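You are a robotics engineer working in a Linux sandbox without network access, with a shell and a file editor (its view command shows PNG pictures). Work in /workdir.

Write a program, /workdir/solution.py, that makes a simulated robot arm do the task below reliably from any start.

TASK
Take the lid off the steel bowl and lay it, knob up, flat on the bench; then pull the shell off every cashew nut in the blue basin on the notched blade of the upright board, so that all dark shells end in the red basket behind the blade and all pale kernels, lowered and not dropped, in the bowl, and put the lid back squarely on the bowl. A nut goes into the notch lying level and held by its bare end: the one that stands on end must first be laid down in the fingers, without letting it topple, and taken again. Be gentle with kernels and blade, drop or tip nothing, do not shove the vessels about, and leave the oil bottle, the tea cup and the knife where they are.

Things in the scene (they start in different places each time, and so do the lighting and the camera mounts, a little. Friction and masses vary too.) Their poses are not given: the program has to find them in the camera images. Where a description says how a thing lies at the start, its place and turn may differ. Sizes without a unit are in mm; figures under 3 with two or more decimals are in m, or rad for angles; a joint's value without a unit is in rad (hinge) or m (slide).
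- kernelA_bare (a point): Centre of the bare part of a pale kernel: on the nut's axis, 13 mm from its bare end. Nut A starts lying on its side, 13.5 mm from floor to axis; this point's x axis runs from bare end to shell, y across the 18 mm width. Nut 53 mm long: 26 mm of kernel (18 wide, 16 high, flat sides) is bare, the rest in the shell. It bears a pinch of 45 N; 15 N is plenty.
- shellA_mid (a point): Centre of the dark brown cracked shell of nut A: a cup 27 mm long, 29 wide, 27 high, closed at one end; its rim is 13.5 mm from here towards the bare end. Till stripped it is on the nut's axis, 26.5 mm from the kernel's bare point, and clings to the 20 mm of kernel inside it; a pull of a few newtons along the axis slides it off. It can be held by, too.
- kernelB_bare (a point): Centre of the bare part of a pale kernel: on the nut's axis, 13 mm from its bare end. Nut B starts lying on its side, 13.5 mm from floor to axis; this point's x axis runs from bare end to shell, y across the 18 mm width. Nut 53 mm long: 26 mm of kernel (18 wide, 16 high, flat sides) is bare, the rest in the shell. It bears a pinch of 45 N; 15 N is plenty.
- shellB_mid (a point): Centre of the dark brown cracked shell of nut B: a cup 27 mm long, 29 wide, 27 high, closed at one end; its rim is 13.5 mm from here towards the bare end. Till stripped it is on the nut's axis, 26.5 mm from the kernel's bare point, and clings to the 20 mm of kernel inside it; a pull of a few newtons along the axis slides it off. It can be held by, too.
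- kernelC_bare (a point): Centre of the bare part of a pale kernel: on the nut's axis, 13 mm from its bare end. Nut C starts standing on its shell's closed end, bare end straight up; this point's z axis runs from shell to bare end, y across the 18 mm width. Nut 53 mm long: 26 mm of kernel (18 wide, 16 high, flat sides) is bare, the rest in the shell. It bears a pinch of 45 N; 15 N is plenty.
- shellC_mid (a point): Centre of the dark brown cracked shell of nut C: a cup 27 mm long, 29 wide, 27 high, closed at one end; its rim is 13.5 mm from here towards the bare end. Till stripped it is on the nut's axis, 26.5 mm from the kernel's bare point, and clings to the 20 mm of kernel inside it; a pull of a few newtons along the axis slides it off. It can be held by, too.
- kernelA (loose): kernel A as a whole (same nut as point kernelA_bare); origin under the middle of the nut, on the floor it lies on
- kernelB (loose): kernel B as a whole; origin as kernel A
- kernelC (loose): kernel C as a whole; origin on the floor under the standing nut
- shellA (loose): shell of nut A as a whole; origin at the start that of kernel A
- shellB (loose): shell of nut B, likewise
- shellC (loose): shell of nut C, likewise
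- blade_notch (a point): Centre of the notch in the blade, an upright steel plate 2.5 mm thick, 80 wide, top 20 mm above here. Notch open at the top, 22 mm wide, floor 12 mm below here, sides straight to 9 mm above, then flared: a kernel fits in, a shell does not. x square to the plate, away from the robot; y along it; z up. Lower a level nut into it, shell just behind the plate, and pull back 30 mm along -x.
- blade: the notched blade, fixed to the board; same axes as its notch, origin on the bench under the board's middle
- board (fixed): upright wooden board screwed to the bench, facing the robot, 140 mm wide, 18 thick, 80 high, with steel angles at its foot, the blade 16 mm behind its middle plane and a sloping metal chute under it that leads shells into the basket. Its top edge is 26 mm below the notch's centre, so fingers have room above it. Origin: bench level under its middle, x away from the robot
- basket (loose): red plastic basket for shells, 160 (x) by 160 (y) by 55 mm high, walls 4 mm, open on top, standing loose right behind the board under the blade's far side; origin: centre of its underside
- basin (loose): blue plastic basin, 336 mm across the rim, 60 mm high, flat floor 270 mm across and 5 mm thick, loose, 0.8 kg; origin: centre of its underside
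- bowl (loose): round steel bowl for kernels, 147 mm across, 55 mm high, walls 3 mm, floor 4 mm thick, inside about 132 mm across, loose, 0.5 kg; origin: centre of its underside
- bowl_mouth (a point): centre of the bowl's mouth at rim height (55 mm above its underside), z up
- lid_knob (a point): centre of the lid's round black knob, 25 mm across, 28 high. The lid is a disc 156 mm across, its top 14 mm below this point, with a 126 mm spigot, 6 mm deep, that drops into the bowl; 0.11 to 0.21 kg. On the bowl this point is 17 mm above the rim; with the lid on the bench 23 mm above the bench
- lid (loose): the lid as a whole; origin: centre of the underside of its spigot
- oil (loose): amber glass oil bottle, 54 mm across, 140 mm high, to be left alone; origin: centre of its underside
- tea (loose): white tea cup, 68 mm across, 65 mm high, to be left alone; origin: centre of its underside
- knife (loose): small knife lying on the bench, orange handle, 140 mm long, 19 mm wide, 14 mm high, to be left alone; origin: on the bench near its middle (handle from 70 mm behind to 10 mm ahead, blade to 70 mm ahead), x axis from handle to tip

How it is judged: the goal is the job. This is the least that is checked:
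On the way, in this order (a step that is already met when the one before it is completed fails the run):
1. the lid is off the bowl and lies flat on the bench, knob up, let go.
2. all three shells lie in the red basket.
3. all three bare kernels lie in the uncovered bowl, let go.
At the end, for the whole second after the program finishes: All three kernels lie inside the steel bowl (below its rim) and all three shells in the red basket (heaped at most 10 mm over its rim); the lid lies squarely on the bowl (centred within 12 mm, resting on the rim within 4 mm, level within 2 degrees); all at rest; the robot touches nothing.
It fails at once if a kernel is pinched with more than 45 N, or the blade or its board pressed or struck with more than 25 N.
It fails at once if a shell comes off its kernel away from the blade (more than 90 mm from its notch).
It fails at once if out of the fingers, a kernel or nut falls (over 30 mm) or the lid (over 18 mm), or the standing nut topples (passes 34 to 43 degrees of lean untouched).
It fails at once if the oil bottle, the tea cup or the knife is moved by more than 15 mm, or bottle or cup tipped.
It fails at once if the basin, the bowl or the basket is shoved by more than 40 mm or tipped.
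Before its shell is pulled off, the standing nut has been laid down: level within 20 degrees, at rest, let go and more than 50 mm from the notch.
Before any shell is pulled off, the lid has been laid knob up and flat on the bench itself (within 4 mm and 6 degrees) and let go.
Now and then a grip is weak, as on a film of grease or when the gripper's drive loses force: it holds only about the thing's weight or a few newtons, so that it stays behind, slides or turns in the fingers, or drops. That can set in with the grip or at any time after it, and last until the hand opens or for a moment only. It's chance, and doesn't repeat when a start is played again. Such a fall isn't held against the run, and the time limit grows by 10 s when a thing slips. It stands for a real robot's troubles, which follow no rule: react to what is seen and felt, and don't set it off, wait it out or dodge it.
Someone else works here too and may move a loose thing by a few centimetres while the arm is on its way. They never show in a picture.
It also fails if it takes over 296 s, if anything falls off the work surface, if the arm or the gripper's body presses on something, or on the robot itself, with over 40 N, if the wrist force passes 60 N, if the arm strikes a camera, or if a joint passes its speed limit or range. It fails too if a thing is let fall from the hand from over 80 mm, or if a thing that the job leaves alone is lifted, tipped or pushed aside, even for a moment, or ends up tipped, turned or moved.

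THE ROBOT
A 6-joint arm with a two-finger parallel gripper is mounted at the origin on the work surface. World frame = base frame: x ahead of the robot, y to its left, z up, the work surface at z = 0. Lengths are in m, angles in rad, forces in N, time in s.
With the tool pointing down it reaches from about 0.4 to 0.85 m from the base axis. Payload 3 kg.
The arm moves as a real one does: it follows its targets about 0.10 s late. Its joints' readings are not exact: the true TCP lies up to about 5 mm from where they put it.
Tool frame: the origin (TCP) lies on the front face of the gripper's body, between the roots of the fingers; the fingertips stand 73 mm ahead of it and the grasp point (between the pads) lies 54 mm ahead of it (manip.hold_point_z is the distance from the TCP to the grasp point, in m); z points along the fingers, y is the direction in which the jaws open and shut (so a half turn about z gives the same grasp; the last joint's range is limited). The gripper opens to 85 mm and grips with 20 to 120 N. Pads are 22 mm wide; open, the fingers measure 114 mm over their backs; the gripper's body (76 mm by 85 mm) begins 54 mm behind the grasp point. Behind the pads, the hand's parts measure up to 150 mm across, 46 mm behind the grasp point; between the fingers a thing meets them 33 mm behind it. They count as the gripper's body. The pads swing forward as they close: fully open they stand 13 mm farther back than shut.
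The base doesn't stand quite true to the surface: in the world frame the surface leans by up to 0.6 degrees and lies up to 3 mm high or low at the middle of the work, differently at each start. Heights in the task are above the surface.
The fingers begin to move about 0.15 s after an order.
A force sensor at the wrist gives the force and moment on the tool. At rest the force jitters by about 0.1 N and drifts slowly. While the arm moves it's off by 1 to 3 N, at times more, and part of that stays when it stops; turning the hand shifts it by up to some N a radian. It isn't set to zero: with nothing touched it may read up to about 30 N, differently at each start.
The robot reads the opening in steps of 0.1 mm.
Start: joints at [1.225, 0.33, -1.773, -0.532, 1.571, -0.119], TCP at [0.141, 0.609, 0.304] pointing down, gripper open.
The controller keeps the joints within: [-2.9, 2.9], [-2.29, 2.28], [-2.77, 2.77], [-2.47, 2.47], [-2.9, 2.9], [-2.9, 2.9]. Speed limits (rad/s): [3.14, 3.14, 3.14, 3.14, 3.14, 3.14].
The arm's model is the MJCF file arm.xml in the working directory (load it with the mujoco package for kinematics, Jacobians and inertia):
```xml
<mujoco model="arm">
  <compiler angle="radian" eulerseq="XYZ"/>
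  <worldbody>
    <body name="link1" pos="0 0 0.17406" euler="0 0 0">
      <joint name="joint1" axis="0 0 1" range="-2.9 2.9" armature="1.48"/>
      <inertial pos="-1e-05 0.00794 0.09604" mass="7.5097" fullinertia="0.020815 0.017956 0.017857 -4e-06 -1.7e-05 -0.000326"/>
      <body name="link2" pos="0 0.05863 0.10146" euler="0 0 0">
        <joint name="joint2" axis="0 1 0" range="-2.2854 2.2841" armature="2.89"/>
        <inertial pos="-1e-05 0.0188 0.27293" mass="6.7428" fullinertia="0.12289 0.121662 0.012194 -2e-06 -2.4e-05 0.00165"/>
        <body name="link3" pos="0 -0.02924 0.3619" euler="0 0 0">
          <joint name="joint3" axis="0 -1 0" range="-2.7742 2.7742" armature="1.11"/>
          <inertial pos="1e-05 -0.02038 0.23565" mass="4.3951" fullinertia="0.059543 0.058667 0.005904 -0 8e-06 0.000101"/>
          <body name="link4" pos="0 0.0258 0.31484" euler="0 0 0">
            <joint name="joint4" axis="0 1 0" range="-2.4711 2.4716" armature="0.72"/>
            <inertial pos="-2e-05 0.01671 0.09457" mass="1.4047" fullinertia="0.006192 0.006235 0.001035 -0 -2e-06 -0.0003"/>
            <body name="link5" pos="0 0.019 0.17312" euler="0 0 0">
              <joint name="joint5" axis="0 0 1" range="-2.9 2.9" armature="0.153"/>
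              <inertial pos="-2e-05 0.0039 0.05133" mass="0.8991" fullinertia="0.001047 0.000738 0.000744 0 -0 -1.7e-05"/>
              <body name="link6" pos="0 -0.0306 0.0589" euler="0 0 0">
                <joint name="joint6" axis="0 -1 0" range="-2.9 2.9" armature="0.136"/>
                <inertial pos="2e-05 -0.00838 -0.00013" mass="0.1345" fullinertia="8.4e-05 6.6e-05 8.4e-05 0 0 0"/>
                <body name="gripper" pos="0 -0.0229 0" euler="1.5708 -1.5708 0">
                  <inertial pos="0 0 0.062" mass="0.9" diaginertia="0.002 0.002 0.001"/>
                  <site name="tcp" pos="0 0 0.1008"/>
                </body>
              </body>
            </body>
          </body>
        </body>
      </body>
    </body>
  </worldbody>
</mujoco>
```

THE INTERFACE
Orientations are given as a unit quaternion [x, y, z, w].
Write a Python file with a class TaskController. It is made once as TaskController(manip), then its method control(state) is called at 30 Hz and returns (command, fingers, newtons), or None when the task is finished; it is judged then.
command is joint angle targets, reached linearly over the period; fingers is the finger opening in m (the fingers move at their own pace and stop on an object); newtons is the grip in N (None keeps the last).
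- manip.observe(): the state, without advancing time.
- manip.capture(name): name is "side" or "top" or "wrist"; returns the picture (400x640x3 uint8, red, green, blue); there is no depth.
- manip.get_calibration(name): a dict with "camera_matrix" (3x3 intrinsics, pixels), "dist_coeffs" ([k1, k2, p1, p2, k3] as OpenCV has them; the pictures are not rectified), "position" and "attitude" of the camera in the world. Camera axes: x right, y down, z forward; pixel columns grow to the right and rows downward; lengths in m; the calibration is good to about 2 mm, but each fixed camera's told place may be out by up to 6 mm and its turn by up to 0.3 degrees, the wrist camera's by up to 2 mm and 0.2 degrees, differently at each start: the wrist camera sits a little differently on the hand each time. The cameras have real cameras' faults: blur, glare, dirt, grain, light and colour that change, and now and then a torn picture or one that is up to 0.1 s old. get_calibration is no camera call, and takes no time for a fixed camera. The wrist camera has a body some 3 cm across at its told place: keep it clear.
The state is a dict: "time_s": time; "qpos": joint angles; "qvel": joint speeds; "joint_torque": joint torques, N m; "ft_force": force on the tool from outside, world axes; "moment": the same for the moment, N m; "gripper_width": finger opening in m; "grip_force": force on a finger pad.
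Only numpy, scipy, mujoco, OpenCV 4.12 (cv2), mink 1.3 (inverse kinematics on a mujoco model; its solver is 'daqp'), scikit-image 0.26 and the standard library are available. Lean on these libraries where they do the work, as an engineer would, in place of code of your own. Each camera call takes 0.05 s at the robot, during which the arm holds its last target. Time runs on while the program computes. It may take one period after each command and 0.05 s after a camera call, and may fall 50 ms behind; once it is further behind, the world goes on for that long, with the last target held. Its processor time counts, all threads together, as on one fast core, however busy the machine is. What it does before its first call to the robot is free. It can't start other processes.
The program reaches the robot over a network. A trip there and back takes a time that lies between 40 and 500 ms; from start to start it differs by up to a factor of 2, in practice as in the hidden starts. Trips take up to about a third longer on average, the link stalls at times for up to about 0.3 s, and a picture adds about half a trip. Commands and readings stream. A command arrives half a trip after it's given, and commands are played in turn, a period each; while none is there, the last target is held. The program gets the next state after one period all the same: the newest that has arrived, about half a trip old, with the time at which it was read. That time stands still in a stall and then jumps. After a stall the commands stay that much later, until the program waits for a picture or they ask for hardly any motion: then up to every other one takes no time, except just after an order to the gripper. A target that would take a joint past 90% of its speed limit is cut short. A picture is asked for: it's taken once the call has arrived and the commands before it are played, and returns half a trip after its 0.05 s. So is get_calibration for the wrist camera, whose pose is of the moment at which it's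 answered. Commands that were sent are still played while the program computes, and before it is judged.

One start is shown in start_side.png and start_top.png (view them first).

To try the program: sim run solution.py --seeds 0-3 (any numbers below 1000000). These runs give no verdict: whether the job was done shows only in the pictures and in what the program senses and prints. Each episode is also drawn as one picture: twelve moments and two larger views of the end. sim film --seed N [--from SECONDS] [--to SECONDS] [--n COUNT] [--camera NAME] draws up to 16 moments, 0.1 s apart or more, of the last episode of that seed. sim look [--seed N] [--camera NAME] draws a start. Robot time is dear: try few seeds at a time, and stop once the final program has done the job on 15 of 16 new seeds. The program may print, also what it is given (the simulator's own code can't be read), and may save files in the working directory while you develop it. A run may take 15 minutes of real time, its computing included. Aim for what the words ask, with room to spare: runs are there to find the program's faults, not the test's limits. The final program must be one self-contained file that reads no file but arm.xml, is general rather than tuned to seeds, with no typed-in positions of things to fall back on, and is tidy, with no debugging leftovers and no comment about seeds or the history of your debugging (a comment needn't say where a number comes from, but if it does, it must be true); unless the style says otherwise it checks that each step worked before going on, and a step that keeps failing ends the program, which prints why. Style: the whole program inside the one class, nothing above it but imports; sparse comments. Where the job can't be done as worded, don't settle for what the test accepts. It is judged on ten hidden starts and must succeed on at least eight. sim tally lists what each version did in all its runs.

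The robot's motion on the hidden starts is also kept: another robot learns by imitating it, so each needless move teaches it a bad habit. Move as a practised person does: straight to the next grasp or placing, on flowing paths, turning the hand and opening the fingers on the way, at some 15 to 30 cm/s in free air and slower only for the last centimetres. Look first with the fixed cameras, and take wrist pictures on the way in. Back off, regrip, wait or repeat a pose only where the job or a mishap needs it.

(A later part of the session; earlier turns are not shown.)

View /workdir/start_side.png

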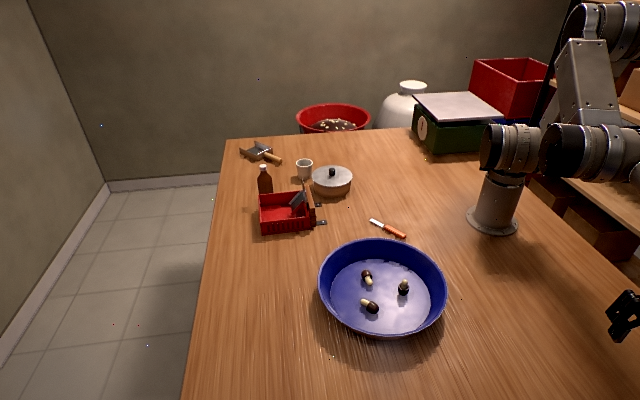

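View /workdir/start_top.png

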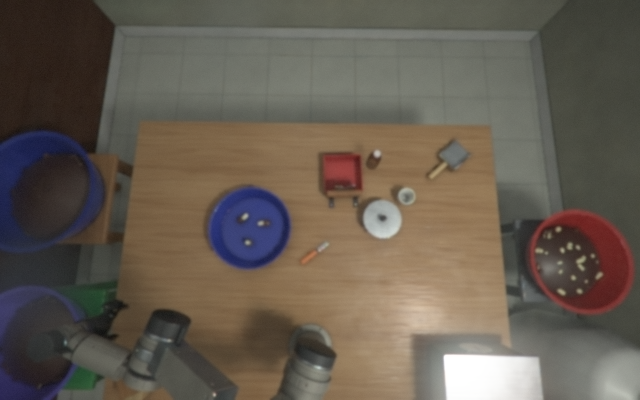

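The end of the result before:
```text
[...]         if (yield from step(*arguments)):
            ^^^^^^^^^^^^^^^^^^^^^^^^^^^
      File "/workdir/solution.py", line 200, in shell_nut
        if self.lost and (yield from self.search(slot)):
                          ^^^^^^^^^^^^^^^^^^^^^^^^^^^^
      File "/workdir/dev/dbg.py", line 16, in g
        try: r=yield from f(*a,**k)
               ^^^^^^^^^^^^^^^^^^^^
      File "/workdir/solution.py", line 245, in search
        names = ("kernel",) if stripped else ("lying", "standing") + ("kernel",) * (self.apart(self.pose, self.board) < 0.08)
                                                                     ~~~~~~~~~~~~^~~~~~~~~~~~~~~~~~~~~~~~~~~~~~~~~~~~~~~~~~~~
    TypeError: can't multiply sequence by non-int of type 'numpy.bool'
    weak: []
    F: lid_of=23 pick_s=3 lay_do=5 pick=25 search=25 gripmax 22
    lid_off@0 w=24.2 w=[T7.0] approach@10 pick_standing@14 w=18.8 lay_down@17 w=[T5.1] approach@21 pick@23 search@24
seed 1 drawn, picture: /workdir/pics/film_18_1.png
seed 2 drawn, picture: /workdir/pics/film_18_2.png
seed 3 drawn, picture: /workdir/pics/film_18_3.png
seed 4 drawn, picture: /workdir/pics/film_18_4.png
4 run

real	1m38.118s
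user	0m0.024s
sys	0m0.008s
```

```bash
cd /workdir; cat > dev/t6.py <<'E'
from show import *
sheet(tiles('0.68020',None,41,99,zoom=2)+tiles('0.70546',None,0,99,zoom=2),5)
L,c=load('0.70546')
for f in L['fits']: print(f['n'],L['views'][f['i']][4],f['r'] if f['n']!='find_piece' else (f['r'][0],f['r'][1]*1000),[np.round(l,4) for l in f['levels']])
L,c=load('0.68020')
sheet([L['views'][-i][1] for i in (3,2,1)],3,'d/v2.png')
for f in L['fits'][-3:]: print(f['a'],f['r'],f['all'])
plot('0.65791')
E
python dev/t6.py; sim film --seed 4 --from 15 --to 25 --n 16
```

View /workdir/d/v.png

View /workdir/d/v2.png

```text
survey 0.3167 (array([0.5 , 0.3 , 0.06, 0.  , 0.  , 0.  ]), array([0.63, 0.  , 0.  , 0.17, 0.  , 0.  ]), array([ 0.56, -0.01,  0.11,  0.17,  0.  ,  0.  ]), array([ 0.49, -0.31,  0.06,  0.  ,  0.  ,  0.  ])) []
find_nuts 0.4667 [('lying', array([0.44, 0.27, 0.02, 1.83, 0.  , 0.  ])), ('lying', array([0.49, 0.36, 0.02, 3.67, 0.  , 0.  ]))] []
find_lid 5.2833 [ 0.5  -0.31  0.06  0.    0.01  0.01] []
find_piece 13.75 ('standing', array([ 551.05,  276.86,   32.57, 3190.32, 1570.8 ,    0.  ])) [array([ 0.5 , -0.31,  0.  ])]
find_piece 15.5333 ('standing', array([ 551.37,  276.07,   35.44, 2716.3 , 1570.8 ,    0.  ])) [array([ 0.5 , -0.31,  0.  ])]
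find_piece 23.1083 ('lying', array([ 518.55,  268.33,   13.69, 2042.49,    0.  , 3408.  ])) [array([ 0.5 , -0.31,  0.  ])]
(array([0.52, 0.22, 0.03, 0.  , 1.57, 0.  ]), ('lying', 'standing')) ('standing', array([0.52, 0.21, 0.03, 4.9 , 1.57, 0.  ])) [('standing', array([ 0.52,  0.21,  0.03, -0.09,  1.57,  0.  ]), 0.6315606023322542), ('standing', array([ 0.52,  0.21,  0.03, -0.24,  1.57,  0.  ]), 0.6450500009999923), ('standing', array([0.52, 0.21, 0.03, 0.97, 1.57, 0.  ]), 0.6055653029635619), ('standing', array([0.52, 0.21, 0.03, 2.13, 1.57, 0.  ]), 0.6087543236186086), ('standing', array([0.52, 0.21, 0.03, 3.13, 1.57, 0.  ]), 0.6367434053470368), ('standing', array([0.52, 0.21, 0.03, 4.42, 1.57, 0.  ]), 0.7862106529231786), ('standing', array([0.52, 0.21, 0.03, 4.9 , 1.57, 0.  ]), 0.7976910209982966)]
(array([0.52, 0.21, 0.03, 4.9 , 1.57, 0.  ]), ('standing',)) None [('standing', array([ 0.52,  0.21,  0.03, -0.67,  1.57,  0.  ]), 0.49310910816969267), ('standing', array([ 0.52,  0.21,  0.03, -0.8 ,  1.57,  0.  ]), 0.5031864390895491), ('standing', array([ 0.52,  0.21,  0.03, -0.43,  1.57,  0.  ]), 0.4578787480962193), ('standing', array([0.52, 0.21, 0.03, 1.06, 1.57, 0.  ]), 0.3278252251365955), ('standing', array([0.52, 0.21, 0.03, 3.72, 1.57, 0.  ]), 0.4470238112972994), ('standing', array([0.52, 0.21, 0.03, 3.93, 1.57, 0.  ]), 0.4892358388309385), ('standing', array([0.52, 0.21, 0.03, 4.62, 1.57, 0.  ]), 0.507506861352691)]
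(array([0.52, 0.21, 0.03, 4.9 , 1.57, 0.  ]), ('standing',)) None [('standing', array([ 0.52,  0.21,  0.03, -0.64,  1.57,  0.  ]), 0.48394912903710463), ('standing', array([ 0.52,  0.21,  0.03, -0.7 ,  1.57,  0.  ]), 0.49754979101541197), ('standing', array([ 0.52,  0.21,  0.03, -0.55,  1.57,  0.  ]), 0.4838214665410714), ('standing', array([0.52, 0.21, 0.03, 1.4 , 1.57, 0.  ]), 0.3173727544691815), ('standing', array([0.52, 0.21, 0.03, 3.74, 1.57, 0.  ]), 0.47956168630793805), ('standing', array([0.52, 0.21, 0.03, 3.96, 1.57, 0.  ]), 0.4983602952551632), ('standing', array([0.52, 0.21, 0.03, 4.72, 1.57, 0.  ]), 0.5196876520302247)]
picture: /workdir/pics/part_0_4.png
```

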